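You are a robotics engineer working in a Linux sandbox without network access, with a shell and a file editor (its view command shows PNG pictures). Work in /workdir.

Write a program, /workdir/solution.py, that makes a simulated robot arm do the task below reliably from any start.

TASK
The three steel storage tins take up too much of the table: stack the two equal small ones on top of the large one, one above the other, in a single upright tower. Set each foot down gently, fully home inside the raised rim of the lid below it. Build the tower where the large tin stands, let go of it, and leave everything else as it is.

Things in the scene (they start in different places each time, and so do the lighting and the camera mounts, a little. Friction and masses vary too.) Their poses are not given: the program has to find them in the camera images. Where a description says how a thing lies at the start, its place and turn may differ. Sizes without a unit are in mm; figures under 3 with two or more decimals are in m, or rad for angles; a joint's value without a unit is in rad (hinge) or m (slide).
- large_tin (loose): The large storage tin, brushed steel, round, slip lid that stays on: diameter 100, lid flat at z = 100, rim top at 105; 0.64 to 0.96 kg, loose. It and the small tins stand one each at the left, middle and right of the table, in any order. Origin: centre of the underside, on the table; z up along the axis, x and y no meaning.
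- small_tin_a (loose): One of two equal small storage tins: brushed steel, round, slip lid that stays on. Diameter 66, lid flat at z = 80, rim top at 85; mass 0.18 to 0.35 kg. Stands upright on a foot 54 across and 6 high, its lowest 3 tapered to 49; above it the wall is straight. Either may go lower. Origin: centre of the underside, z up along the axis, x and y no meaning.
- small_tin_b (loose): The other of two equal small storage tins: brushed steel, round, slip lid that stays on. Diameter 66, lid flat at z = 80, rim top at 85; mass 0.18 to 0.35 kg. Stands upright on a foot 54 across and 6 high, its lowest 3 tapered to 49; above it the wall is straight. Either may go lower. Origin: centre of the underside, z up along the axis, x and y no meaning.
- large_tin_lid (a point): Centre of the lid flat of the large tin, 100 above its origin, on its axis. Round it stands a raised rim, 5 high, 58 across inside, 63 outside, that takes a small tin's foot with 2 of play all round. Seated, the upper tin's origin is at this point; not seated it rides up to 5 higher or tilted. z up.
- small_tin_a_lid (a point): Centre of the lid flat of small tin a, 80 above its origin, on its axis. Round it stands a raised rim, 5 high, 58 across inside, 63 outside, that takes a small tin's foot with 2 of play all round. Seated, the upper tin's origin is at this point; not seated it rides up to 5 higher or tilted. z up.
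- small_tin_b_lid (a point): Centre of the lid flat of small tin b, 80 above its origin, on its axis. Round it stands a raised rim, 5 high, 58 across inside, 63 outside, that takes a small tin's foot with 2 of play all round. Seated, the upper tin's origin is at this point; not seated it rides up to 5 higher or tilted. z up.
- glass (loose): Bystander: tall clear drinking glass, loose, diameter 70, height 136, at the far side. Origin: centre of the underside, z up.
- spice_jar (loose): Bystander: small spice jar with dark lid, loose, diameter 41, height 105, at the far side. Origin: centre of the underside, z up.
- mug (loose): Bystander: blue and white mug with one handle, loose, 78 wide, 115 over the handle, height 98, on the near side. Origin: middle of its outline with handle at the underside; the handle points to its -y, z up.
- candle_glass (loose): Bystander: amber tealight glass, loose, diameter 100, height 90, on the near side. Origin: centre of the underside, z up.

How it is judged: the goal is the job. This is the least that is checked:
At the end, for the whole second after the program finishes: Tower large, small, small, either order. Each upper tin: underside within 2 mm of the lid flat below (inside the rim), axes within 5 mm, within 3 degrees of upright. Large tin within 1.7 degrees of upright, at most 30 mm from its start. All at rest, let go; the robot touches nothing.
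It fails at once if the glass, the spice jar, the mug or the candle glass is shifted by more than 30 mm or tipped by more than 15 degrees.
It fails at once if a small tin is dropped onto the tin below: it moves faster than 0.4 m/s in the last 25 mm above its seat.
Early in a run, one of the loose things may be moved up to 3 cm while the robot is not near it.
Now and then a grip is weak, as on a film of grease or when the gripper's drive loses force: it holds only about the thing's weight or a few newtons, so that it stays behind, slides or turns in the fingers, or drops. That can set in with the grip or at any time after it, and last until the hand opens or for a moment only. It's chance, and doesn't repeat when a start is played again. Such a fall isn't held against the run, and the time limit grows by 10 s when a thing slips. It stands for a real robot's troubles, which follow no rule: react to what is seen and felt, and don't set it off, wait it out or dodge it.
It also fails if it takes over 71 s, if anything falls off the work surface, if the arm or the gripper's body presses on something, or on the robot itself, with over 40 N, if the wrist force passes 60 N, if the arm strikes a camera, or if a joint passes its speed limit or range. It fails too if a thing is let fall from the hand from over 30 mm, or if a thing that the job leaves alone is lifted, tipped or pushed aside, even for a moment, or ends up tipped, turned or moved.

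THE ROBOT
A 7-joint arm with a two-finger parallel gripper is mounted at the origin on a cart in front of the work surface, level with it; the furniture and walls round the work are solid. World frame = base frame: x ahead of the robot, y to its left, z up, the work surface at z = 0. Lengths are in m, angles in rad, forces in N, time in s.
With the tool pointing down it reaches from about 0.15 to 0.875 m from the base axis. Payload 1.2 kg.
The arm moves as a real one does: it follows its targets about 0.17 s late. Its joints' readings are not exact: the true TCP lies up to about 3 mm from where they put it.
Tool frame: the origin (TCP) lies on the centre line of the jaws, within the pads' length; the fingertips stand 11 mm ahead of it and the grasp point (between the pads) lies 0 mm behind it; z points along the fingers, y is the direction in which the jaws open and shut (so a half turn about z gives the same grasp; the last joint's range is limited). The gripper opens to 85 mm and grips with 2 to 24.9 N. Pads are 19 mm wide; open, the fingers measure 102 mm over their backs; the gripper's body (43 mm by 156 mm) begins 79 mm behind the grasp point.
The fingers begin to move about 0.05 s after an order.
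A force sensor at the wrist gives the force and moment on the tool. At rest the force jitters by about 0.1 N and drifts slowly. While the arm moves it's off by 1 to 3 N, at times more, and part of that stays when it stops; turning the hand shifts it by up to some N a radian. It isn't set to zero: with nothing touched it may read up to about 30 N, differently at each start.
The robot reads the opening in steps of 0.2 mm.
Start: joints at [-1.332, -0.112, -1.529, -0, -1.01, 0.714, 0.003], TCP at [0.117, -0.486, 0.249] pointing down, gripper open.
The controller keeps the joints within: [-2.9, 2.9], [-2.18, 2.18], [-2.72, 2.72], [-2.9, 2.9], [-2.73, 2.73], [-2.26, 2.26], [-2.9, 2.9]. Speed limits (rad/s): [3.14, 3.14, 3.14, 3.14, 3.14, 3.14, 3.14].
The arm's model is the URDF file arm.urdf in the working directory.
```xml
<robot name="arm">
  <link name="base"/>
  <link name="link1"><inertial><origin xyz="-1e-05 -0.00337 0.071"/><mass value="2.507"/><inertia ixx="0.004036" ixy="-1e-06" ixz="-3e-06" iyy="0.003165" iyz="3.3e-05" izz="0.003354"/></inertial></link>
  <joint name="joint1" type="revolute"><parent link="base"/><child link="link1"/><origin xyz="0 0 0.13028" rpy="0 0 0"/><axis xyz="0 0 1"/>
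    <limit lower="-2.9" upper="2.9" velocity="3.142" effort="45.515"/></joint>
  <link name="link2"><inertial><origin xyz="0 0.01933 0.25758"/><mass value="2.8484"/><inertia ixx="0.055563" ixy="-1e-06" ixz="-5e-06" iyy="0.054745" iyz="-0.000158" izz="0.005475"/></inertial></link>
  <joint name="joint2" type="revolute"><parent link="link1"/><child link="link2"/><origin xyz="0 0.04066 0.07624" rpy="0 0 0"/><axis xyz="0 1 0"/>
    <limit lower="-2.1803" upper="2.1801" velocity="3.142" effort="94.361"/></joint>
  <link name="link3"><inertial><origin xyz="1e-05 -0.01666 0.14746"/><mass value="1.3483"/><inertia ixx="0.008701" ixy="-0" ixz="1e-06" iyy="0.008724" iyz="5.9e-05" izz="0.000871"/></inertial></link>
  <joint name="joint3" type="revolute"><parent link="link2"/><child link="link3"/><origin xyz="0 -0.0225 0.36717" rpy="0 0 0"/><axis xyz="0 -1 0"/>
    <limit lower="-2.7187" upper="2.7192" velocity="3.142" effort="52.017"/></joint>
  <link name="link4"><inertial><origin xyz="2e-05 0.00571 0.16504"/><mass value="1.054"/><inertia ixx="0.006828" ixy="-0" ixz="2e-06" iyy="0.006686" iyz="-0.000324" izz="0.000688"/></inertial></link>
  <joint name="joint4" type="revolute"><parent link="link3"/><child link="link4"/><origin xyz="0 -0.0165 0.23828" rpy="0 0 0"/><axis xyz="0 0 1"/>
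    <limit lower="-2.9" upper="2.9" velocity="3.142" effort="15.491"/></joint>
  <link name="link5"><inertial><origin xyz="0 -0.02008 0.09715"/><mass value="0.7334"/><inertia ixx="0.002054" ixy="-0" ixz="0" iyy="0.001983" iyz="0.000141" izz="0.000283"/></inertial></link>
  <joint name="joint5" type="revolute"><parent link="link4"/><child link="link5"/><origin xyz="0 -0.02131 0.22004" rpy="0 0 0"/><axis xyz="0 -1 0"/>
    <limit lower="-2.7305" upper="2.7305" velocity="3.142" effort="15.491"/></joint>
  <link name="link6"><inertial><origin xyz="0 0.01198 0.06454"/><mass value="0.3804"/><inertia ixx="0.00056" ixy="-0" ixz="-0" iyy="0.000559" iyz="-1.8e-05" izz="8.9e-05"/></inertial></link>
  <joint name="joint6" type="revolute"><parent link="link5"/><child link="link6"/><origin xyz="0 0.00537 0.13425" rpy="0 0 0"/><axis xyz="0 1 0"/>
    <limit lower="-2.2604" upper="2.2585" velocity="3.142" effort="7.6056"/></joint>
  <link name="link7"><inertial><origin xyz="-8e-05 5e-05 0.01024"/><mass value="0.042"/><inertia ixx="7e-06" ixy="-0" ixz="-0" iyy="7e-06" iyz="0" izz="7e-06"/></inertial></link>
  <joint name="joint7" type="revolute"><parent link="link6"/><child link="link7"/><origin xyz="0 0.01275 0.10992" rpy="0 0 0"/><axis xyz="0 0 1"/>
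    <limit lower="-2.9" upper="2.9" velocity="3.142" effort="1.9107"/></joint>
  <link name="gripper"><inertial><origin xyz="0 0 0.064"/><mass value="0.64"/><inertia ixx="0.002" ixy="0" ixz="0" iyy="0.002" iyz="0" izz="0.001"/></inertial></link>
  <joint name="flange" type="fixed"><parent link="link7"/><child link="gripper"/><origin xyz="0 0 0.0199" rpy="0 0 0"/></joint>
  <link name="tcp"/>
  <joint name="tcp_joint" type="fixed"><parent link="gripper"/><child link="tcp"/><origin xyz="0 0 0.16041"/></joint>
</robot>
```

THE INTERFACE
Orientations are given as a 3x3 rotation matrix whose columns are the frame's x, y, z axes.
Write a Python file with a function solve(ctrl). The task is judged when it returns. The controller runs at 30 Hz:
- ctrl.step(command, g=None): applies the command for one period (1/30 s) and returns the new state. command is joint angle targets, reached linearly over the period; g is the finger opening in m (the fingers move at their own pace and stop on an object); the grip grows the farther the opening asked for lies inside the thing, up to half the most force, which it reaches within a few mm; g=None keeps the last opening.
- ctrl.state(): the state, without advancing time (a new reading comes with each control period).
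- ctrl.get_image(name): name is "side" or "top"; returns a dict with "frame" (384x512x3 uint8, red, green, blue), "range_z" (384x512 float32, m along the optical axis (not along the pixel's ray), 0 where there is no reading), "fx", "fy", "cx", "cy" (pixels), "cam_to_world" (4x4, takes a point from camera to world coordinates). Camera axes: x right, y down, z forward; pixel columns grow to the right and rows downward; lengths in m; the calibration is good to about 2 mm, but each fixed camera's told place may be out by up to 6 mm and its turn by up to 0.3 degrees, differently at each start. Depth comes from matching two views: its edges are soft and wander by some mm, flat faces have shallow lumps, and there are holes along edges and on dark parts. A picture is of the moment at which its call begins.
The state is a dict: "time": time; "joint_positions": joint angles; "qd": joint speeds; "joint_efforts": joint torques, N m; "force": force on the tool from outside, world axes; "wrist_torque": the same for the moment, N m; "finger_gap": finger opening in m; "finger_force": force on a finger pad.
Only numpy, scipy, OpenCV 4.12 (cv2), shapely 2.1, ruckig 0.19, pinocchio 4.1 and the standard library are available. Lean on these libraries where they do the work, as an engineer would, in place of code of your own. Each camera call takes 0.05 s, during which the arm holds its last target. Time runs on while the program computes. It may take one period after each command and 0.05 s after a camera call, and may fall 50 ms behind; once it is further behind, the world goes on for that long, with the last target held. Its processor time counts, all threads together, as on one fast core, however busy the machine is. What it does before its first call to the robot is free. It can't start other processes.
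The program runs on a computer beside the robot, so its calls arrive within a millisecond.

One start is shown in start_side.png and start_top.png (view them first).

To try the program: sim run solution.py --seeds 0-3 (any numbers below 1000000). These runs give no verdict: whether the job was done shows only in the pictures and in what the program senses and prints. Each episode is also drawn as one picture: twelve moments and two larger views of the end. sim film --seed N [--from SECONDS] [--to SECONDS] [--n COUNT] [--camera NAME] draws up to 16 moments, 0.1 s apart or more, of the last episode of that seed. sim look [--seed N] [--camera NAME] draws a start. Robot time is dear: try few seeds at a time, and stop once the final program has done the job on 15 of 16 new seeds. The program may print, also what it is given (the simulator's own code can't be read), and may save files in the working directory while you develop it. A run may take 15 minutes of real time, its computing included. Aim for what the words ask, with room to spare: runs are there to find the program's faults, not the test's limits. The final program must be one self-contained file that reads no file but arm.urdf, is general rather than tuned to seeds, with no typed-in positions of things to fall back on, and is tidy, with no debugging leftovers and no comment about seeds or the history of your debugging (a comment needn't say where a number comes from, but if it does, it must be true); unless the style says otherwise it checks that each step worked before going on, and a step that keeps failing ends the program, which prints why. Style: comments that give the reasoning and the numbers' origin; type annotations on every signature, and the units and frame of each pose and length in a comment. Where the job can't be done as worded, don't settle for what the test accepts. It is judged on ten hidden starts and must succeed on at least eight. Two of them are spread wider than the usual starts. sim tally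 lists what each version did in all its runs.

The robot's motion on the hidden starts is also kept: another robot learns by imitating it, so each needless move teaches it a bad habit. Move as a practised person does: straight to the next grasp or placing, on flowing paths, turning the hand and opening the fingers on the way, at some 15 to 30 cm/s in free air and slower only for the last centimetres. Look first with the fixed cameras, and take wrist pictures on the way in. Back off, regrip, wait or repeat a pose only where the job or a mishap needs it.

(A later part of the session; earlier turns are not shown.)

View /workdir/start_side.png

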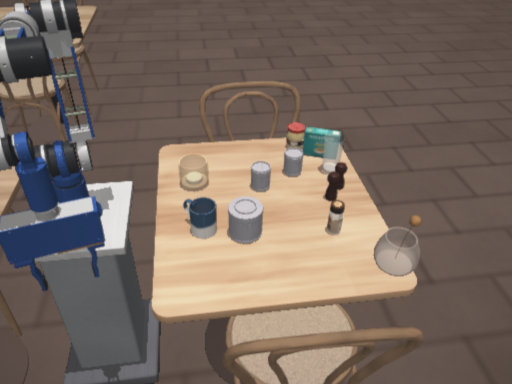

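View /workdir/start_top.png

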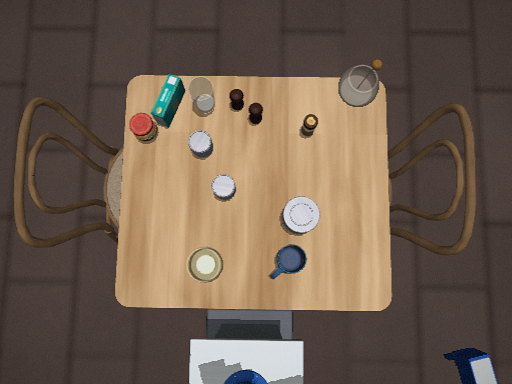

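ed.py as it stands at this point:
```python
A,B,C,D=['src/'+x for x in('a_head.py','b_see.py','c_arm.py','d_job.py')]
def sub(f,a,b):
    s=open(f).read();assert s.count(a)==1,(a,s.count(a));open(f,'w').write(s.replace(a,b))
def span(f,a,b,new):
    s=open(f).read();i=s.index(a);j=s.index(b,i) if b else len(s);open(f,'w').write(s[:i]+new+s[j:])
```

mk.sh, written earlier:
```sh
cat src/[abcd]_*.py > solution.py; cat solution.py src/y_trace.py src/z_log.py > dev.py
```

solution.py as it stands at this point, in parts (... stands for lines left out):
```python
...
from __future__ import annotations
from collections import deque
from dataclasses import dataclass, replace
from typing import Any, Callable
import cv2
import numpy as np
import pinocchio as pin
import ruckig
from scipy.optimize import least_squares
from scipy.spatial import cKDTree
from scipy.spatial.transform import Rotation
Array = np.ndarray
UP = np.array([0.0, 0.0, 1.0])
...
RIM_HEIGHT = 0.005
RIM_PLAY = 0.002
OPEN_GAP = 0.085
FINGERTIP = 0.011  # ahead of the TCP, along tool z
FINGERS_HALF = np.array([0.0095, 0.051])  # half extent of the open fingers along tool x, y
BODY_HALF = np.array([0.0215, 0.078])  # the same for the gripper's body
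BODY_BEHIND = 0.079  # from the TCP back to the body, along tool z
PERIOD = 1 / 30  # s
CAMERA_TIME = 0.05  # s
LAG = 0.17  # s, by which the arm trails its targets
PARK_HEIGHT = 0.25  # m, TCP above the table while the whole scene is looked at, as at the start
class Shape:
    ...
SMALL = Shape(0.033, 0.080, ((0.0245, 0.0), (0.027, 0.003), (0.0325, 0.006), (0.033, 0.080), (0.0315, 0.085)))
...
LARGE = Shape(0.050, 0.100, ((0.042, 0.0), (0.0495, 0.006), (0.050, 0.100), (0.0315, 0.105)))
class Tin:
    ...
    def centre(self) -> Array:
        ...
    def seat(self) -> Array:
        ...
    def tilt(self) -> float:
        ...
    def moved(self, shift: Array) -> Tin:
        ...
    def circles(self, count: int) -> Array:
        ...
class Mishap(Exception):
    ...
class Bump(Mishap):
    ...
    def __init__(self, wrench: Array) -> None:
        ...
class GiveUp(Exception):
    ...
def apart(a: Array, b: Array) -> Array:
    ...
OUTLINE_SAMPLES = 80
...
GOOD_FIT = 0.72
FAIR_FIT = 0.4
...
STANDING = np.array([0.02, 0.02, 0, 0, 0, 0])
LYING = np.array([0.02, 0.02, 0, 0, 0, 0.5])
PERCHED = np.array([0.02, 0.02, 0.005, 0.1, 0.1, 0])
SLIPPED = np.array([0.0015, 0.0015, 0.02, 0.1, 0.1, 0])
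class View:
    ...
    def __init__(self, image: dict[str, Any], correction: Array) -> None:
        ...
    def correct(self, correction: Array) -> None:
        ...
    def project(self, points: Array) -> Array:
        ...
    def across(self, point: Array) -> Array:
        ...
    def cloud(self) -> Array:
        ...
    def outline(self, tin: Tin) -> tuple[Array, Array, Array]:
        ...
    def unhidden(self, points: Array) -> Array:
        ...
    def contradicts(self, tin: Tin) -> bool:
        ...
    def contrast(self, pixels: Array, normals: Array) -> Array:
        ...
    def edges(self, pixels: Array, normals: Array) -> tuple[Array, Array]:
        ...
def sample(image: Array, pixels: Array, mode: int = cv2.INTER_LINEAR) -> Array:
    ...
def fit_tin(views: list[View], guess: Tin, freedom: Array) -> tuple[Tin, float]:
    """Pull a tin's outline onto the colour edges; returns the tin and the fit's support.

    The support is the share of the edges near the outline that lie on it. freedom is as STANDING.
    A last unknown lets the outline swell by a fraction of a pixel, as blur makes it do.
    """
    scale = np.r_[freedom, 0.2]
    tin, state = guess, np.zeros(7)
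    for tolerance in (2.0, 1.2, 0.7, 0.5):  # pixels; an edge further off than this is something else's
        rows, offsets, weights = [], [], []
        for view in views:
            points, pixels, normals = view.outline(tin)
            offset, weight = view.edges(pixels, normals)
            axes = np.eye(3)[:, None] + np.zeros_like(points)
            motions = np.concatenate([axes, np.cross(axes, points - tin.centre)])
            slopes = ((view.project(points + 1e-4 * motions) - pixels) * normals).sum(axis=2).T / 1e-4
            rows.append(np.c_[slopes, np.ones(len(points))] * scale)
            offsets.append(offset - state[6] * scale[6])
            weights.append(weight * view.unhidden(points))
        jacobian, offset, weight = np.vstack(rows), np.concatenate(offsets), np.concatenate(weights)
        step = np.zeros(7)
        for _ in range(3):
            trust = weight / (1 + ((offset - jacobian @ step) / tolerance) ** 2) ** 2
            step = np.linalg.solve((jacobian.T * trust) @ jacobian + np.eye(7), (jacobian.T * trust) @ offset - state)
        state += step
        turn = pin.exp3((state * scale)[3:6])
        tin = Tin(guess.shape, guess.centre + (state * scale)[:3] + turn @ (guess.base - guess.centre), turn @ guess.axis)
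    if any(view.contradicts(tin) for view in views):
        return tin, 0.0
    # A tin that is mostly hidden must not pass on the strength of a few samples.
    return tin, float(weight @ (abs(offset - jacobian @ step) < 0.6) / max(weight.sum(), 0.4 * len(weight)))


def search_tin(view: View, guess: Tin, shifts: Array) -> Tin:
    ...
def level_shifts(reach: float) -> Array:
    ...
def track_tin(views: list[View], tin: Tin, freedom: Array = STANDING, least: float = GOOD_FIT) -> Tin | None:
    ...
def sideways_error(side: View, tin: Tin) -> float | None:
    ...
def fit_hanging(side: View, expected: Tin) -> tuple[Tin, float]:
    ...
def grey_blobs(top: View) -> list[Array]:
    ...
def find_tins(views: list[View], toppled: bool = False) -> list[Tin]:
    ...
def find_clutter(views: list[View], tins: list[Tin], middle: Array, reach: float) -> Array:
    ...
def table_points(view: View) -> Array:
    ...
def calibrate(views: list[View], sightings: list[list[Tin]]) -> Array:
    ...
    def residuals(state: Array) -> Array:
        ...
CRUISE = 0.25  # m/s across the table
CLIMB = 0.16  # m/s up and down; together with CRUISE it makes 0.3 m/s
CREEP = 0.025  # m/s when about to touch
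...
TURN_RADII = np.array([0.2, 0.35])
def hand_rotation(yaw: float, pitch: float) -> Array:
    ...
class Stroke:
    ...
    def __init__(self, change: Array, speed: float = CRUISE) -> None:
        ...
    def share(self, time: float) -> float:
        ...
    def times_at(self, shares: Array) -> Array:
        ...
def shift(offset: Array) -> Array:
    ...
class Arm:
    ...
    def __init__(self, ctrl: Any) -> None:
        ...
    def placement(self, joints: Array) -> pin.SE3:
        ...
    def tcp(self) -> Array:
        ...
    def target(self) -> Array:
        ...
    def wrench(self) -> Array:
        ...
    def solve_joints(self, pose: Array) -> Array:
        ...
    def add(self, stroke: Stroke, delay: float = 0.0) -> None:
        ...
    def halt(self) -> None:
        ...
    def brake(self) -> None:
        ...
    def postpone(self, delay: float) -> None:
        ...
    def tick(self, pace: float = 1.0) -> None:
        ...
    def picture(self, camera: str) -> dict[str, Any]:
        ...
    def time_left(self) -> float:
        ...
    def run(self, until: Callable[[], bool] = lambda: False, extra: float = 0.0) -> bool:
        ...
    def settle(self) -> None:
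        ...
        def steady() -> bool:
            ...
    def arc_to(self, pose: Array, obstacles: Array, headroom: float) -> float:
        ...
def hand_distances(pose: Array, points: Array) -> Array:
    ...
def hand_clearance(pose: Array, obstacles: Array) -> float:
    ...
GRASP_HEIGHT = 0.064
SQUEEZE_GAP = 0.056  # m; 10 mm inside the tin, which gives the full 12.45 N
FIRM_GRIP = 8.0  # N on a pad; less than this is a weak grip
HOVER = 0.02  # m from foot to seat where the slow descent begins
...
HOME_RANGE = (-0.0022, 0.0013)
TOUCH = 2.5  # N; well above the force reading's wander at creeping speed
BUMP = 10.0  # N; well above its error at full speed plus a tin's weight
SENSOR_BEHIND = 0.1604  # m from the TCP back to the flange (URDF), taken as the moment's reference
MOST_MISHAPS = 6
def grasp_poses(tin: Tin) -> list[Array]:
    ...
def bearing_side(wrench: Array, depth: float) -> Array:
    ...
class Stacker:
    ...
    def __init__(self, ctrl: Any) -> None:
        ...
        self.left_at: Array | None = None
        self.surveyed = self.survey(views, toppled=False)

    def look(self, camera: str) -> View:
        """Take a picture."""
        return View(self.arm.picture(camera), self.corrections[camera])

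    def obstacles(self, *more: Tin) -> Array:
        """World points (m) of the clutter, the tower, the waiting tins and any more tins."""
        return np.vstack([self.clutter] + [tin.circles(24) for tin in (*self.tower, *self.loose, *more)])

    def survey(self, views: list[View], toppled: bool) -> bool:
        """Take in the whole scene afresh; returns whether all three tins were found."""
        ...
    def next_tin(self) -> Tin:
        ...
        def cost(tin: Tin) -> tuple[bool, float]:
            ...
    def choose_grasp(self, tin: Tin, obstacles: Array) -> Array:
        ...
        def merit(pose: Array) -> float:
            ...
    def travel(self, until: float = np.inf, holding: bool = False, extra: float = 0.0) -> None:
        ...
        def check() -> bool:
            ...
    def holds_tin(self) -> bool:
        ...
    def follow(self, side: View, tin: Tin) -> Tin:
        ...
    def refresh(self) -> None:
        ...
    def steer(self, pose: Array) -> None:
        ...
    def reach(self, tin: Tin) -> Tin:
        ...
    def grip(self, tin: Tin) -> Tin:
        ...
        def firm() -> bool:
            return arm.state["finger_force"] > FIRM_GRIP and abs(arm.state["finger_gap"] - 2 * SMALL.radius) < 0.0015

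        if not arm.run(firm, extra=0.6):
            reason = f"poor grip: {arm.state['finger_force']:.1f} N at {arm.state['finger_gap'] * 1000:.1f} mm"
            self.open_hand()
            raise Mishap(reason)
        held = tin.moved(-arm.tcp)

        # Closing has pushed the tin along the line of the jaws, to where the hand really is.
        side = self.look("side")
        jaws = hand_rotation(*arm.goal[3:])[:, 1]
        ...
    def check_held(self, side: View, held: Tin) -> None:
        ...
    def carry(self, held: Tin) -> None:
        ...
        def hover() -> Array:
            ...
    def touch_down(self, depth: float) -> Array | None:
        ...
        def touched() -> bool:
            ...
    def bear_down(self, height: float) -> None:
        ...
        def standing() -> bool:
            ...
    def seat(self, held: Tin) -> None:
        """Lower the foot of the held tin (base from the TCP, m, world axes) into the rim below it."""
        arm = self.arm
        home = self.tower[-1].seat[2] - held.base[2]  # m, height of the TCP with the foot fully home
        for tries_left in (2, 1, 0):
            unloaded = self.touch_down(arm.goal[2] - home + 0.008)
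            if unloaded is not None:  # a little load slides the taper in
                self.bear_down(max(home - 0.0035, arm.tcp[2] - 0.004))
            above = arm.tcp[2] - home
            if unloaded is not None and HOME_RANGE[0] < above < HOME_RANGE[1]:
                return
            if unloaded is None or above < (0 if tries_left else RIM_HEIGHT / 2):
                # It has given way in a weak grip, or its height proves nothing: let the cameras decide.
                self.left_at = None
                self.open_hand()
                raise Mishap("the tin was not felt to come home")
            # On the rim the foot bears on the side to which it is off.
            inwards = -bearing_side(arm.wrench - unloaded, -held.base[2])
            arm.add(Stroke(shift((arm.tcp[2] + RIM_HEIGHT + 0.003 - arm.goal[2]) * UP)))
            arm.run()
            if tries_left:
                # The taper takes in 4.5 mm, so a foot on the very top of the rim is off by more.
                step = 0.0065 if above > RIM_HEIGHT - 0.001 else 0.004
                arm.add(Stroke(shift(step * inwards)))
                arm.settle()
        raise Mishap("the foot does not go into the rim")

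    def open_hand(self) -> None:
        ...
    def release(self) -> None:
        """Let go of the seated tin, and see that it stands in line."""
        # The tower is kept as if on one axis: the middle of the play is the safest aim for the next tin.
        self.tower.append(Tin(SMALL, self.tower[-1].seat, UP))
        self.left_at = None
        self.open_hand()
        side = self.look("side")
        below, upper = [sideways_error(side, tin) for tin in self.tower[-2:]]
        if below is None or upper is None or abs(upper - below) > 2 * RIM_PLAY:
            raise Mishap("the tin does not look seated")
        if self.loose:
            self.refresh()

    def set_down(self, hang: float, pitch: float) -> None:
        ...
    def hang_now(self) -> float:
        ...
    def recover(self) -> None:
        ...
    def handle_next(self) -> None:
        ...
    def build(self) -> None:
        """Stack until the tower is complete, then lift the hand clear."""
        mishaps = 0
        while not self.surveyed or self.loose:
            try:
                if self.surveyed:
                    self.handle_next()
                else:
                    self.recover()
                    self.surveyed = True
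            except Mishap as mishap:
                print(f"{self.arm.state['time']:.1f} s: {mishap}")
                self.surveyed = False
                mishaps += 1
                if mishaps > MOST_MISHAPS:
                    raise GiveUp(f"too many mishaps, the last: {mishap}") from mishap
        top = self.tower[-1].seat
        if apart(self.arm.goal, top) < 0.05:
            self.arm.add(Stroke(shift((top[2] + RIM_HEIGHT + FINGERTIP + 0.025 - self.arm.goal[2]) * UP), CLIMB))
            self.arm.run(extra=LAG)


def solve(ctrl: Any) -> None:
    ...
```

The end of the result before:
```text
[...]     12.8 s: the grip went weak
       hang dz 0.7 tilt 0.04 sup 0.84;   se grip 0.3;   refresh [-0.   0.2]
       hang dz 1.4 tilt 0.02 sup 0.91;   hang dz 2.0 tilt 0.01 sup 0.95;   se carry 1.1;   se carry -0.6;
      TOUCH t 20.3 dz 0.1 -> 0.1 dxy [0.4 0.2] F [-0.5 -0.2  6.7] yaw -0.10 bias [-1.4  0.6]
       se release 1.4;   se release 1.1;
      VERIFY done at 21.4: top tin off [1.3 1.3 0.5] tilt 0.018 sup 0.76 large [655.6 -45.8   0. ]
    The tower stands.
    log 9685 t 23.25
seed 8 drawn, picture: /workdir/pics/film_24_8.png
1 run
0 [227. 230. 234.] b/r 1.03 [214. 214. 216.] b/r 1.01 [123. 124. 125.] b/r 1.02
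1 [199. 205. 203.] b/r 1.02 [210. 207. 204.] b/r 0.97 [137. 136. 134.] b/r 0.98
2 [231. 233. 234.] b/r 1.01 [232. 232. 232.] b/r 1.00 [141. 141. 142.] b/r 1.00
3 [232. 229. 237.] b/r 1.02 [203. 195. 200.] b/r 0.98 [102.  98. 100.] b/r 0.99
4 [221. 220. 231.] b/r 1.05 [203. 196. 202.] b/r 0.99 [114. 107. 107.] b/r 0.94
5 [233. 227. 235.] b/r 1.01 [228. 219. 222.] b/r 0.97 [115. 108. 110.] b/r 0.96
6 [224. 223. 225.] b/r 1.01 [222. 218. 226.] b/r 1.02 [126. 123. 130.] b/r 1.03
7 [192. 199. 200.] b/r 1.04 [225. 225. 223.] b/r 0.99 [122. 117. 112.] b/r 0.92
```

```bash
cd /workdir; python3 - <<'E'
from ed import *
span(D,"        top = self.tower[-1].seat\n","\n\ndef solve","")
sub(D,'''        self.open_hand()
        side = self.look("side")
        below, upper = [''','''        self.open_hand()
        if not self.loose:  # the last one: lift the fingertips 2.5 cm above its rim
            clear = self.tower[-1].seat[2] + RIM_HEIGHT + FINGERTIP + 0.025
            self.arm.add(Stroke(shift((clear - self.arm.goal[2]) * UP), CLIMB))
            self.travel(extra=LAG)
        side = self.look("side")
        below, upper = [''')
sub(D,'''            raise Mishap("the tin does not look seated")
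''','''            raise Mishap("the tin does not look seated")
        self.report(f"let go, seen {abs(upper - below) * 1000:.1f} mm to the side of the tin below")
''')
sub(D,"HOME_RANGE[1]:\n                return\n","HOME_RANGE[1]:\n                self.report(f\"foot home, {above * 1000:+.1f} mm from the expected height\")\n                return\n")
sub(D,"            # On the rim the foot bears","            self.report(f\"foot on the rim, {above * 1000:.1f} mm high\")\n            # On the rim the foot bears")
sub(D,"""print(f"{self.arm.state['time']:.1f} s: {mishap}")""","self.report(str(mishap))")
sub(D,"    def obstacles(self",'''    def report(self, event: str) -> None:
        """Tell the operator what has happened."""
        print(f"{self.arm.state['time']:.1f} s: {event}")

    def obstacles(self''')
sub(D,"Stack until the tower is complete, then lift the hand clear.","Stack until the tower is complete, taking stock after every mishap.")
E
sh mk.sh; awk 'length>120{print FILENAME":"FNR": "length}' solution.py; sed -n '/the job$/,$p' solution.py
```

```text
solution.py:239: 122
# --------------------------------------------------------------------------------------- the job

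# m up the tin's axis: the pads are wholly on the wall, the tin hangs upright even in a weak grip,
# and the gripper's body stays above the glass.
GRASP_HEIGHT = 0.064
SQUEEZE_GAP = 0.056  # m; 10 mm inside the tin, which gives the full 12.45 N
FIRM_GRIP = 8.0  # N on a pad; less than this is a weak grip
HOVER = 0.02  # m from foot to seat where the slow descent begins
# m above the expected height. The arm's error puts a seated tin up to about 1 mm off it; on the rim
# a tin stops 2.5 to 5 mm higher, and in a weak grip the hand slides on past it.
HOME_RANGE = (-0.0022, 0.0013)
TOUCH = 2.5  # N; well above the force reading's wander at creeping speed
BUMP = 10.0  # N; well above its error at full speed plus a tin's weight
SENSOR_BEHIND = 0.1604  # m from the TCP back to the flange (URDF), taken as the moment's reference
MOST_MISHAPS = 6


def grasp_poses(tin: Tin) -> list[Array]:
    """The hand poses that take a small tin across its diameter."""
    if abs(tin.axis[2]) > 0.7:
        point = tin.base + GRASP_HEIGHT * tin.axis if tin.axis[2] > 0 else tin.centre
        pitches = [0.0] if tin.axis[2] > 0 else [-np.pi / 4, np.pi / 4]
        return [np.r_[point, yaw, pitch] for yaw in np.radians(np.arange(-90, 270, 6)) for pitch in pitches]
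    # The hand leans over the lid end of a lying tin, so that a quarter turn stands it up.
    heading = np.arctan2(tin.axis[1], tin.axis[0])
    return [np.r_[tin.centre, heading + np.pi / 2 + k * np.pi, (-1) ** k * lean]
            for k in range(-2, 3) for lean in np.radians([45, 35, 25])]


def bearing_side(wrench: Array, depth: float) -> Array:
    """Level unit vector (world) from the upright hand's axis to a contact depth (m) below the TCP.

    wrench is the contact's force (N) and moment (N m) at the wrist, in world axes.
    """
    side = np.cross(UP, wrench[3:] + np.cross((SENSOR_BEHIND + depth) * UP, wrench[:3]))
    return side / max(np.linalg.norm(side), 1e-9)


class Stacker:
    """Knows where things are, and builds the tower."""

    def __init__(self, ctrl: Any) -> None:
        self.arm = Arm(ctrl)
        self.home = self.arm.goal.copy()  # hand pose from which the arm hides none of the table
        self.corrections = {"top": np.zeros(6), "side": np.zeros(6)}
        self.bias = np.zeros(3)  # m, world: a place as the arm has it, less as the cameras have it
        top, side = views = [self.look("top"), self.look("side")]
        calibrate(views, [])
        sightings = [[tin, seen] for tin in find_tins([top]) if (seen := track_tin([side], tin))]
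        self.corrections = dict(zip(self.corrections, calibrate(views, sightings)))
        self.table = table_points(top)  # m, world
        self.side_across = side.across(self.table.mean(axis=0))
        self.tower: list[Tin] = []  # from the bottom up
        self.loose: list[Tin] = []  # the small tins still to be stacked, without the one being handled
        self.clutter = np.empty((0, 3))  # m, world
        # m, world: where on the table the tin being handled last stood; None once the tower is in doubt
        self.left_at: Array | None = None
        self.surveyed = self.survey(views, toppled=False)

    def look(self, camera: str) -> View:
        """Take a picture."""
        return View(self.arm.picture(camera), self.corrections[camera])

    def report(self, event: str) -> None:
        """Tell the operator what has happened."""
        print(f"{self.arm.state['time']:.1f} s: {event}")

    def obstacles(self, *more: Tin) -> Array:
        """World points (m) of the clutter, the tower, the waiting tins and any more tins."""
        return np.vstack([self.clutter] + [tin.circles(24) for tin in (*self.tower, *self.loose, *more)])

    def survey(self, views: list[View], toppled: bool) -> bool:
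        """Take in the whole scene afresh; returns whether all three tins were found."""
        tins = find_tins(views, toppled)
        loose = [tin for tin in tins if tin.shape is SMALL]
        tower = [tin for tin in tins if tin.shape is LARGE][:1]
        if not tower:  # a tin on top of the large one hides most of its lid
            tower = [seen for tin in self.tower[:1] if (seen := track_tin(views, tin))]
        while tower and len(tower) + len(loose) < 3:
            seat = tower[-1].seat
            upper = track_tin(views, Tin(SMALL, seat, UP), PERCHED, FAIR_FIT)
            if upper is None:
                break
            # With one side on the rim a tin rides 2.5 mm high and leans by 0.1 rad. Only the
            # uppermost can be measured that well, but its height vouches for the one below.
            seated = upper.base[2] - seat[2] < 0.002 and upper.tilt < 0.06 and apart(upper.centre, seat) < 0.007
            if seated or len(tower) + len(loose) < 2:
                tower.append(Tin(SMALL, seat, UP))
            else:
                loose.append(upper)
        if not tower or len(tower) + len(loose) < 3:
            return False
        self.tower, self.loose = tower, loose[:3 - len(tower)]
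        self.clutter = find_clutter(views, self.tower + self.loose, np.zeros(3), 1.1)
        return True

    def next_tin(self) -> Tin:
        """The loose tin to take first: the choice that makes the whole way shortest."""
        tower, hand = self.tower[0].base, self.arm.goal

        def cost(tin: Tin) -> tuple[bool, float]:
            # One that is badly perched, or that the growing tower would hide or hem in, cannot wait.
            distance = apart(tin.base, tower)
            return distance > 0.2, apart(tin.base, hand) - distance if distance > 0.2 else distance

        return min(self.loose, key=cost)

    def choose_grasp(self, tin: Tin, obstacles: Array) -> Array:
        """The hand pose, in the cameras' reckoning, for taking a tin from among obstacle points (m, world)."""
        obstacles = obstacles[apart(obstacles, tin.centre) < 0.25]
        # The last joint is at zero when the jaws close at right angles to the arm; it turns 2.9 each way.
        places = (tin.base, self.tower[0].base) if tin.tilt == 0 else (tin.base,)
        neutral = np.array([np.arctan2(y, x) + np.pi / 2 for x, y, _ in places])
        poses = [pose for pose in grasp_poses(tin) if abs(pose[3] - neutral).max() + abs(pose[4]) < 2.65]

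        def merit(pose: Array) -> float:
            # Room comes first, up to 2.5 cm. Jaws that close across the side camera's line of sight
            # leave it a clear view of the tin, and a small turn of the hand beats a large one.
            in_view = hand_rotation(*pose[3:])[:, 1] @ self.side_across
            return (min(hand_clearance(pose, obstacles), 0.025) + 0.012 * in_view ** 2
                    - 0.002 * abs(pose[3] - self.arm.goal[3]))

        best = max(poses, key=merit)
        if hand_clearance(best, obstacles) < 0.004:
            raise GiveUp("there is no room for the hand round a small tin")
        return best

    def travel(self, until: float = np.inf, holding: bool = False, extra: float = 0.0) -> None:
        """Play the strokes, at most up to a clock time (s), minding the wrist and, if holding, the grip."""
        arm, weak_periods = self.arm, 0
        history = deque([arm.wrench], maxlen=12)

        def check() -> bool:
            nonlocal weak_periods
            history.append(arm.wrench)
            jolt = arm.wrenches[-1] - history[0]
            if np.linalg.norm(jolt[:3]) > BUMP:
                arm.halt()
                raise Bump(jolt)
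            if holding and not self.holds_tin():
                arm.opening = OPEN_GAP  # closed fingers could come down on its lid
                arm.brake()
                raise Mishap("the tin slipped out of the fingers")
            weak_periods = weak_periods + 1 if holding and arm.state["finger_force"] < FIRM_GRIP else 0
            if weak_periods > 5:
                arm.brake()
                raise Mishap("the grip went weak")
            return arm.clock + PERIOD > until

        if arm.clock + PERIOD <= until:
            arm.run(check, extra)

    def holds_tin(self) -> bool:
        """Whether something keeps the fingers from closing as far as they were told to."""
        return self.arm.opening == SQUEEZE_GAP and self.arm.state["finger_gap"] > SQUEEZE_GAP + 0.003

    def follow(self, side: View, tin: Tin) -> Tin:
        """The tin as it was, unless the side view shows that it has been moved or has rolled."""
        freedom = STANDING if abs(tin.axis[2]) > 0.7 else LYING
        seen = track_tin([side], tin, freedom)
        if seen is None and side.contradicts(tin):
            self.arm.brake()
            raise Mishap("a tin is no longer where it was")
        if seen is None or apart(seen.centre, tin.centre) < 0.006:
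            return tin
        return track_tin([self.look("top")], seen, freedom) or seen

    def refresh(self) -> None:
        """Measure the tower and the waiting tins anew, as far as the top camera sees them."""
        top = self.look("top")
        large = track_tin([top], self.tower[0]) or self.tower[0]
        self.tower = [tin.moved(large.base - self.tower[0].base) for tin in self.tower]
        self.loose = [(tin.tilt == 0 and track_tin([top], tin)) or tin for tin in self.loose]

    def steer(self, pose: Array) -> None:
        """Bend the arc under way to end at another hand pose, holding back its descent as needed."""
        correction = Stroke(pose - self.arm.goal)
        self.arm.postpone(max(correction.duration - 0.3, 0.0))
        self.arm.add(correction)

    def reach(self, tin: Tin) -> Tin:
        """Bring the open fingers round a tin; returns the tin as last seen."""
        arm = self.arm
        pose = self.choose_grasp(tin, self.obstacles())
        self.travel(until=arm.arc_to(pose + shift(self.bias), self.obstacles(tin), FINGERTIP + 0.02))

        # A last look on the way in: the tin or one of its neighbours may have been moved.
        side = self.look("side")
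        seen = self.follow(side, tin)
        near = find_clutter([side], [seen], seen.centre, 0.12)
        near = near[hand_distances(np.r_[arm.tcp, arm.target[3:]], near) > 0.03]
        if seen is not tin or hand_clearance(pose, near) < 0.005:
            self.steer(self.choose_grasp(seen, np.vstack([self.obstacles(), near])) + shift(self.bias))
        try:
            self.travel()
        except Bump as bump:
            if seen.tilt == 0:  # a fingertip has landed on the lid, so the tin stands more to that side
                jaws = hand_rotation(*arm.goal[3:])[:, 1]
                self.bias += 0.008 * np.sign(bearing_side(bump.wrench, FINGERTIP) @ jaws) * jaws
                arm.add(Stroke(shift(0.02 * UP), CLIMB))
            raise
        return seen

    def grip(self, tin: Tin) -> Tin:
        """Close on a tin; returns it as held, its base counted from the TCP (m, world axes)."""
        arm = self.arm
        arm.run(lambda: np.linalg.norm(arm.tcp - arm.goal[:3]) < 0.004, extra=0.5)
        arm.opening = SQUEEZE_GAP  # the hand makes up the rest of its lag before the fingers meet the tin

        def firm() -> bool:
            return arm.state["finger_force"] > FIRM_GRIP and abs(arm.state["finger_gap"] - 2 * SMALL.radius) < 0.0015

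        if not arm.run(firm, extra=0.6):
            reason = f"poor grip: {arm.state['finger_force']:.1f} N at {arm.state['finger_gap'] * 1000:.1f} mm"
            self.open_hand()
            raise Mishap(reason)
        held = tin.moved(-arm.tcp)

        # Closing has pushed the tin along the line of the jaws, to where the hand really is.
        side = self.look("side")
        jaws = hand_rotation(*arm.goal[3:])[:, 1]
        in_view = jaws @ side.across(tin.centre)
        pushed = (sideways_error(side, held.moved(arm.tcp)) or 0.0) * in_view / max(in_view ** 2, 0.1)
        held = held.moved(pushed * jaws)
        if tin.tilt == 0:
            self.bias -= ((held.base + self.bias) @ jaws) * jaws
        self.refresh()
        return held

    def check_held(self, side: View, held: Tin) -> None:
        """See that the held tin (base from the TCP, m, world axes) has not slid or turned in the fingers."""
        expected = held.moved(self.arm.tcp)
        tin, support = fit_hanging(side, expected)
        # Twice what the fit itself may be out by.
        slipped = expected.centre[2] - tin.centre[2] > 0.007 or tin.tilt > 0.18
        if side.contradicts(expected) or (slipped and support > FAIR_FIT):
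            self.arm.brake()
            raise Mishap("the tin has slid or turned in the fingers")

    def carry(self, held: Tin) -> None:
        """Bring the held tin (base from the TCP, m, world axes) to HOVER above its seat on the tower."""
        arm = self.arm

        def hover() -> Array:
            return np.r_[self.tower[-1].seat + HOVER * UP - held.base, arm.goal[3:]]

        self.travel(until=arm.arc_to(hover(), self.obstacles(), GRASP_HEIGHT + 0.02) - 0.25, holding=True)
        # A tin that has slid hangs lower, which must be known before it gets to the tower.
        side = self.look("side")
        self.check_held(side, held)
        if len(self.tower) == 1:
            self.tower[0] = self.follow(side, self.tower[0])
            self.steer(hover())
        self.travel(until=arm.clock + arm.time_left() - 0.05, holding=True)

        # Both tins in one picture: whatever error the camera has, it has for both.
        side = self.look("side")
        self.check_held(side, held)
        below, upper = sideways_error(side, self.tower[-1]), sideways_error(side, held.moved(arm.tcp))
        if below is None and side.contradicts(self.tower[-1]):
            self.left_at = None
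            raise Mishap("the top of the tower is not where it was")
        if below is not None and upper is not None:
            arm.add(Stroke(shift((below - upper) * side.across(arm.tcp))))
            if abs(below - upper) > 0.003:
                arm.settle()

    def touch_down(self, depth: float) -> Array | None:
        """Creep down until the tin bears, or the hand is depth (m) below its present goal.

        Returns the wrist's reading from just before (N, N m, world axes), or None if nothing was felt.
        """
        arm = self.arm
        arm.add(Stroke(shift(-depth * UP), CREEP))
        # The reading drifts with the arm's motion, so a touch is a rise over its recent past.
        history = deque([arm.wrench], maxlen=12)

        def touched() -> bool:
            history.append(arm.wrench)
            return arm.wrench[2] - history[0][2] > TOUCH

        felt = arm.run(lambda: touched() or not self.holds_tin(), extra=LAG)
        return history[0] if felt and self.holds_tin() else None

    def bear_down(self, height: float) -> None:
        """Push the TCP towards a height (m) until it comes to a stand; the arm gives 1 mm to about 2 N."""
        arm = self.arm
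        # Where the taper has pushed the hand aside, give way rather than wedge the foot.
        place = arm.tcp if apart(arm.tcp, arm.goal) > 0.0012 else arm.goal
        arm.goal, arm.strokes = np.r_[place[:2], height, arm.goal[3:]], []
        heights = deque([np.inf, arm.tcp[2]], maxlen=4)

        def standing() -> bool:
            heights.append(arm.tcp[2])
            return heights[0] - heights[-1] < 0.0002

        arm.run(standing, extra=0.6)

    def seat(self, held: Tin) -> None:
        """Lower the foot of the held tin (base from the TCP, m, world axes) into the rim below it."""
        arm = self.arm
        home = self.tower[-1].seat[2] - held.base[2]  # m, height of the TCP with the foot fully home
        for tries_left in (2, 1, 0):
            unloaded = self.touch_down(arm.goal[2] - home + 0.008)
            if unloaded is not None:  # a little load slides the taper in
                self.bear_down(max(home - 0.0035, arm.tcp[2] - 0.004))
            above = arm.tcp[2] - home
            if unloaded is not None and HOME_RANGE[0] < above < HOME_RANGE[1]:
                self.report(f"foot home, {above * 1000:+.1f} mm from the expected height")
                return
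            if unloaded is None or above < (0 if tries_left else RIM_HEIGHT / 2):
                # It has given way in a weak grip, or its height proves nothing: let the cameras decide.
                self.left_at = None
                self.open_hand()
                raise Mishap("the tin was not felt to come home")
            self.report(f"foot on the rim, {above * 1000:.1f} mm high")
            # On the rim the foot bears on the side to which it is off.
            inwards = -bearing_side(arm.wrench - unloaded, -held.base[2])
            arm.add(Stroke(shift((arm.tcp[2] + RIM_HEIGHT + 0.003 - arm.goal[2]) * UP)))
            arm.run()
            if tries_left:
                # The taper takes in 4.5 mm, so a foot on the very top of the rim is off by more.
                step = 0.0065 if above > RIM_HEIGHT - 0.001 else 0.004
                arm.add(Stroke(shift(step * inwards)))
                arm.settle()
        raise Mishap("the foot does not go into the rim")

    def open_hand(self) -> None:
        """Take the load off, and open the fingers until they are clear of the tin."""
        arm = self.arm
        arm.goal, arm.strokes = np.r_[arm.target[:2], arm.tcp[2], arm.target[3:]], []
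        arm.opening = OPEN_GAP
        arm.tick()
        # Unloaded, the hand would sink by 2 mm. The fingers let go well before the arm follows this.
        arm.goal = arm.goal + shift(0.003 * UP)
        if not arm.run(lambda: arm.state["finger_gap"] > OPEN_GAP - 0.003, extra=1.5):
            raise GiveUp("the fingers do not open")

    def release(self) -> None:
        """Let go of the seated tin, and see that it stands in line."""
        # The tower is kept as if on one axis: the middle of the play is the safest aim for the next tin.
        self.tower.append(Tin(SMALL, self.tower[-1].seat, UP))
        self.left_at = None
        self.open_hand()
        if not self.loose:  # the last one: lift the fingertips 2.5 cm above its rim
            clear = self.tower[-1].seat[2] + RIM_HEIGHT + FINGERTIP + 0.025
            self.arm.add(Stroke(shift((clear - self.arm.goal[2]) * UP), CLIMB))
            self.travel(extra=LAG)
        side = self.look("side")
        below, upper = [sideways_error(side, tin) for tin in self.tower[-2:]]
        if below is None or upper is None or abs(upper - below) > 2 * RIM_PLAY:
            raise Mishap("the tin does not look seated")
        self.report(f"let go, seen {abs(upper - below) * 1000:.1f} mm to the side of the tin below")
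        if self.loose:
            self.refresh()

    def set_down(self, hang: float, pitch: float) -> None:
        """Put the held tin on the nearest free part of the table and let go.

        At the hand's final pitch (rad) the tin reaches at most hang (m) below the TCP.
        """
        arm, obstacles = self.arm, self.obstacles()
        edge = cv2.convexHull(self.table[:, :2].astype(np.float32))
        spots = np.vstack([arm.goal[:2], self.table[::5, :2]])
        spots = spots[cKDTree(obstacles[:, :2]).query(spots)[0] > SMALL.radius + 0.035]
        if pitch:  # a leaning hand puts the wrist 0.2 m nearer or further, so stay at middle reach
            spots = spots[abs(np.linalg.norm(spots, axis=1) - 0.57) < 0.08]
        for spot in spots[np.argsort(apart(spots, arm.goal))]:
            pose = np.r_[spot, SMALL.radius, arm.goal[3], pitch]
            if (cv2.pointPolygonTest(edge, spot.tolist(), True) > 2 * SMALL.radius
                    and hand_clearance(pose, obstacles) > 0.02):
                break
        else:
            raise GiveUp("there is no free place to put the tin down")
        pose[2] = hang + 0.008
        if self.left_at is not None:
            self.left_at = np.r_[spot, 0] - self.bias
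        arm.arc_to(pose, obstacles, hang + 0.03)
        self.travel(extra=LAG)
        self.touch_down(pose[2] - SMALL.radius + 0.005)
        self.open_hand()

    def hang_now(self) -> float:
        """How far (m) the held tin may reach below the TCP, by the side camera if it can tell."""
        tcp = self.arm.tcp
        tin, support = fit_hanging(self.look("side"), Tin(SMALL, tcp - self.bias - GRASP_HEIGHT * UP, UP))
        return tcp[2] - tin.circles(12)[:, 2].min() if support > FAIR_FIT else SMALL.lid + FINGERTIP

    def recover(self) -> None:
        """After a mishap: empty the hand, then find out where everything is."""
        arm = self.arm
        if self.holds_tin():
            self.set_down(self.hang_now(), arm.goal[4])
        arm.opening = OPEN_GAP
        arm.run(extra=0.25)  # the fingers open, and a tin that fell comes to rest
        if self.left_at is not None:  # usually it stands close by, and the arm need not make way
            side = self.look("side")
            tin = track_tin([side], Tin(SMALL, self.left_at, UP))
            if tin and not side.contradicts(self.tower[-1]):
                self.loose.append(tin)
                return
        # Drawn in to 27 cm from the base, the arm is out of the top camera's way; failing that, at home.
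        drawn_in = np.r_[0.27 * arm.goal[:2] / np.linalg.norm(arm.goal[:2]), PARK_HEIGHT, arm.goal[3], 0]
        # What stands on the tower, and what is between the fingers, is not known: allow for the most.
        unknown = [Tin(SMALL, tin.seat, UP) for tin in self.tower[:2]] + [Tin(SMALL, arm.tcp * [1, 1, 0], UP)]
        for pose in (drawn_in, drawn_in, self.home, self.home) if self.tower else (self.home,) * 3:
            arm.arc_to(pose, self.obstacles(*unknown), FINGERTIP + 0.025)
            self.travel(extra=0.3)
            if self.survey([self.look("top"), self.look("side")], toppled=True):
                return
        raise GiveUp("not all three tins can be found")

    def handle_next(self) -> None:
        """Stack the next tin or, if it does not stand upright on the table, work towards that."""
        tin = self.next_tin()
        self.loose.remove(tin)
        self.left_at = tin.base * [1, 1, 0]
        tin = self.reach(tin)
        self.left_at = tin.base * [1, 1, 0]
        held = self.grip(tin)
        if tin.tilt == 0:
            self.carry(held)
            self.seat(held)
            self.release()
            return
        # A leaning hand turns a quarter through the vertical: from lid to side, or from side to foot.
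        pitch = self.arm.goal[4]
        self.set_down(GRASP_HEIGHT, pitch - np.sign(pitch) * np.pi / 2)
        self.surveyed = False

    def build(self) -> None:
        """Stack until the tower is complete, taking stock after every mishap."""
        mishaps = 0
        while not self.surveyed or self.loose:
            try:
                if self.surveyed:
                    self.handle_next()
                else:
                    self.recover()
                    self.surveyed = True
            except Mishap as mishap:
                self.report(str(mishap))
                self.surveyed = False
                mishaps += 1
                if mishaps > MOST_MISHAPS:
                    raise GiveUp(f"too many mishaps, the last: {mishap}") from mishap


def solve(ctrl: Any) -> None:
    """Build the tower, or say why that cannot be done."""
    cv2.setNumThreads(1)
    try:
        Stacker(ctrl).build()
        print("The tower stands.")
    except GiveUp as reason:
        print(f"Giving up: {reason}.")
```

```bash
cd /workdir; python3 - <<'E'
from ed import *
sub(D,"pitch - np.sign(pitch) * np.pi / 2)\n        self.surveyed = False\n","pitch - np.sign(pitch) * np.pi / 2)\n        raise Mishap(\"a tin had to be set on the table for a fresh grip\")\n")
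sub(D,"        raise Mishap(\"the foot does not go into the rim\")","        self.left_at = None\n        raise Mishap(\"the foot does not go into the rim\")")
sub(D,"                arm.halt()\n                raise Bump","                arm.halt()\n                if holding:\n                    self.left_at = None\n                raise Bump")
span(D,"    def check_held","    def carry",'''    def has_slid(self, side: View, held: Tin) -> bool:
        """Whether the held tin (base from the TCP, m, world axes) hangs lower; a turned one is a mishap."""
        expected = held.moved(self.arm.tcp)
        tin, support = fit_hanging(side, expected)
        if support < FAIR_FIT:
            return side.contradicts(expected)
        # Both limits are twice what the fit itself may be out by.
        if tin.tilt > 0.18:
            self.arm.brake()
            raise Mishap("the tin has turned in the fingers")
        return expected.centre[2] - tin.centre[2] > 0.007

''')
sub(D,'''        self.check_held(side, held)
        if len(self.tower) == 1:''','''        if self.has_slid(side, held):
            arm.brake()
            raise Mishap("the tin has slid in the fingers")
        if len(self.tower) == 1:''')
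sub(D,'''        self.check_held(side, held)
        below, upper =''','''        if self.has_slid(side, held):  # by now the tower is the nearest place to put it
            self.left_at = None
            self.touch_down(HOVER)
            self.open_hand()
            raise Mishap("the tin slid on its way down")
        below, upper =''')
sub(B,'''        tin = Tin(guess.shape, guess.centre + (state * scale)[:3] + turn @ (guess.base - guess.centre), turn @ guess.axis)''','''        centre = guess.centre + (state * scale)[:3]
        tin = Tin(guess.shape, centre + turn @ (guess.base - guess.centre), turn @ guess.axis)''')
sub(D,"a place as the arm has it, less as the cameras have it","add to a place seen by the cameras to get the arm there")
sub(D,"self.side_across = side.across(self.table.mean(axis=0))","self.side_across = side.across(self.table.mean(axis=0))  # unit vector, world")
E
sh mk.sh; sim run solution.py --seeds 100-107
```

```text
seed 100: ran (18.72 s, 0.07 s of it while the program computed)
  peaks (forces smoothed over 0.04 s; joint_speed as a share of its limit): {'wrist_N': 9.33, 'joint_speed': 0.24}
  printed:
    7.2 s: foot home, -0.1 mm from the expected height
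    7.4 s: let go, seen 0.7 mm to the side of the tin below
    16.3 s: foot home, +0.0 mm from the expected height
    17.4 s: let go, seen 0.8 mm to the side of the tin below
    The tower stands.
seed 101: ran (17.86 s, 0.06 s of it while the program computed)
  peaks (forces smoothed over 0.04 s; joint_speed as a share of its limit): {'wrist_N': 6.97, 'joint_speed': 0.27}
  printed:
    9.0 s: foot home, -0.0 mm from the expected height
    9.2 s: let go, seen 0.2 mm to the side of the tin below
    15.4 s: foot home, +0.1 mm from the expected height
    16.5 s: let go, seen 0.3 mm to the side of the tin below
    The tower stands.
seed 102: ran (32.94 s, 0.24 s of it while the program computed)
  peaks (forces smoothed over 0.04 s; joint_speed as a share of its limit): {'wrist_N': 9.45, 'joint_speed': 0.22}
  printed:
    7.5 s: foot on the rim, 4.3 mm high
    9.2 s: foot on the rim, 8.9 mm high
    11.4 s: foot on the rim, 4.2 mm high
    11.8 s: the foot does not go into the rim
    24.4 s: foot home, -0.6 mm from the expected height
    24.6 s: let go, seen 1.0 mm to the side of the tin below
    30.5 s: foot home, -0.1 mm from the expected height
    31.6 s: let go, seen 0.3 mm to the side of the tin below
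    The tower stands.
seed 103: ran (16.51 s, 0.06 s of it while the program computed)
  peaks (forces smoothed over 0.04 s; joint_speed as a share of its limit): {'wrist_N': 7.29, 'joint_speed': 0.26}
  printed:
    7.5 s: foot home, -0.3 mm from the expected height
    7.7 s: let go, seen 1.0 mm to the side of the tin below
    14.1 s: foot home, -0.1 mm from the expected height
    15.2 s: let go, seen 0.1 mm to the side of the tin below
    The tower stands.
seed 104: ran (14.87 s, 0.05 s of it while the program computed)
  peaks (forces smoothed over 0.04 s; joint_speed as a share of its limit): {'wrist_N': 9.54, 'joint_speed': 0.22}
  printed:
    6.2 s: foot home, +0.0 mm from the expected height
    6.5 s: let go, seen 0.5 mm to the side of the tin below
    12.4 s: foot home, -0.1 mm from the expected height
    13.5 s: let go, seen 0.2 mm to the side of the tin below
    The tower stands.
seed 105: ran (16.6 s, 0.05 s of it while the program computed)
  peaks (forces smoothed over 0.04 s; joint_speed as a share of its limit): {'wrist_N': 6.07, 'joint_speed': 0.24}
  printed:
    7.3 s: foot home, +0.1 mm from the expected height
    7.5 s: let go, seen 1.0 mm to the side of the tin below
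    14.2 s: foot home, +0.2 mm from the expected height
    15.2 s: let go, seen 0.0 mm to the side of the tin below
    The tower stands.
seed 106: ran (22.94 s, 0.19 s of it while the program computed)
  peaks (forces smoothed over 0.04 s; joint_speed as a share of its limit): {'wrist_N': 8.99, 'joint_speed': 0.23}
  printed:
    4.3 s: the hand bumped into something
    12.1 s: the tin was not felt to come home
    20.5 s: foot home, +0.2 mm from the expected height
    21.6 s: let go, seen 0.2 mm to the side of the tin below
    The tower stands.
seed 107: ran (17.2 s, 0.05 s of it while the program computed)
  peaks (forces smoothed over 0.04 s; joint_speed as a share of its limit): {'wrist_N': 9.07, 'joint_speed': 0.24}
  printed:
    6.8 s: foot home, +0.1 mm from the expected height
    7.0 s: let go, seen 0.1 mm to the side of the tin below
    14.8 s: foot home, +0.3 mm from the expected height
    15.8 s: let go, seen 0.9 mm to the side of the tin below
    The tower stands.
seed 100 drawn, picture: /workdir/pics/film_32_100.png
seed 101 drawn, picture: /workdir/pics/film_32_101.png
seed 102 drawn, picture: /workdir/pics/film_32_102.png
seed 103 drawn, picture: /workdir/pics/film_32_103.png
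seed 104 drawn, picture: /workdir/pics/film_32_104.png
seed 105 drawn, picture: /workdir/pics/film_32_105.png
seed 106 drawn, picture: /workdir/pics/film_32_106.png
seed 107 drawn, picture: /workdir/pics/film_32_107.png
8 run
```

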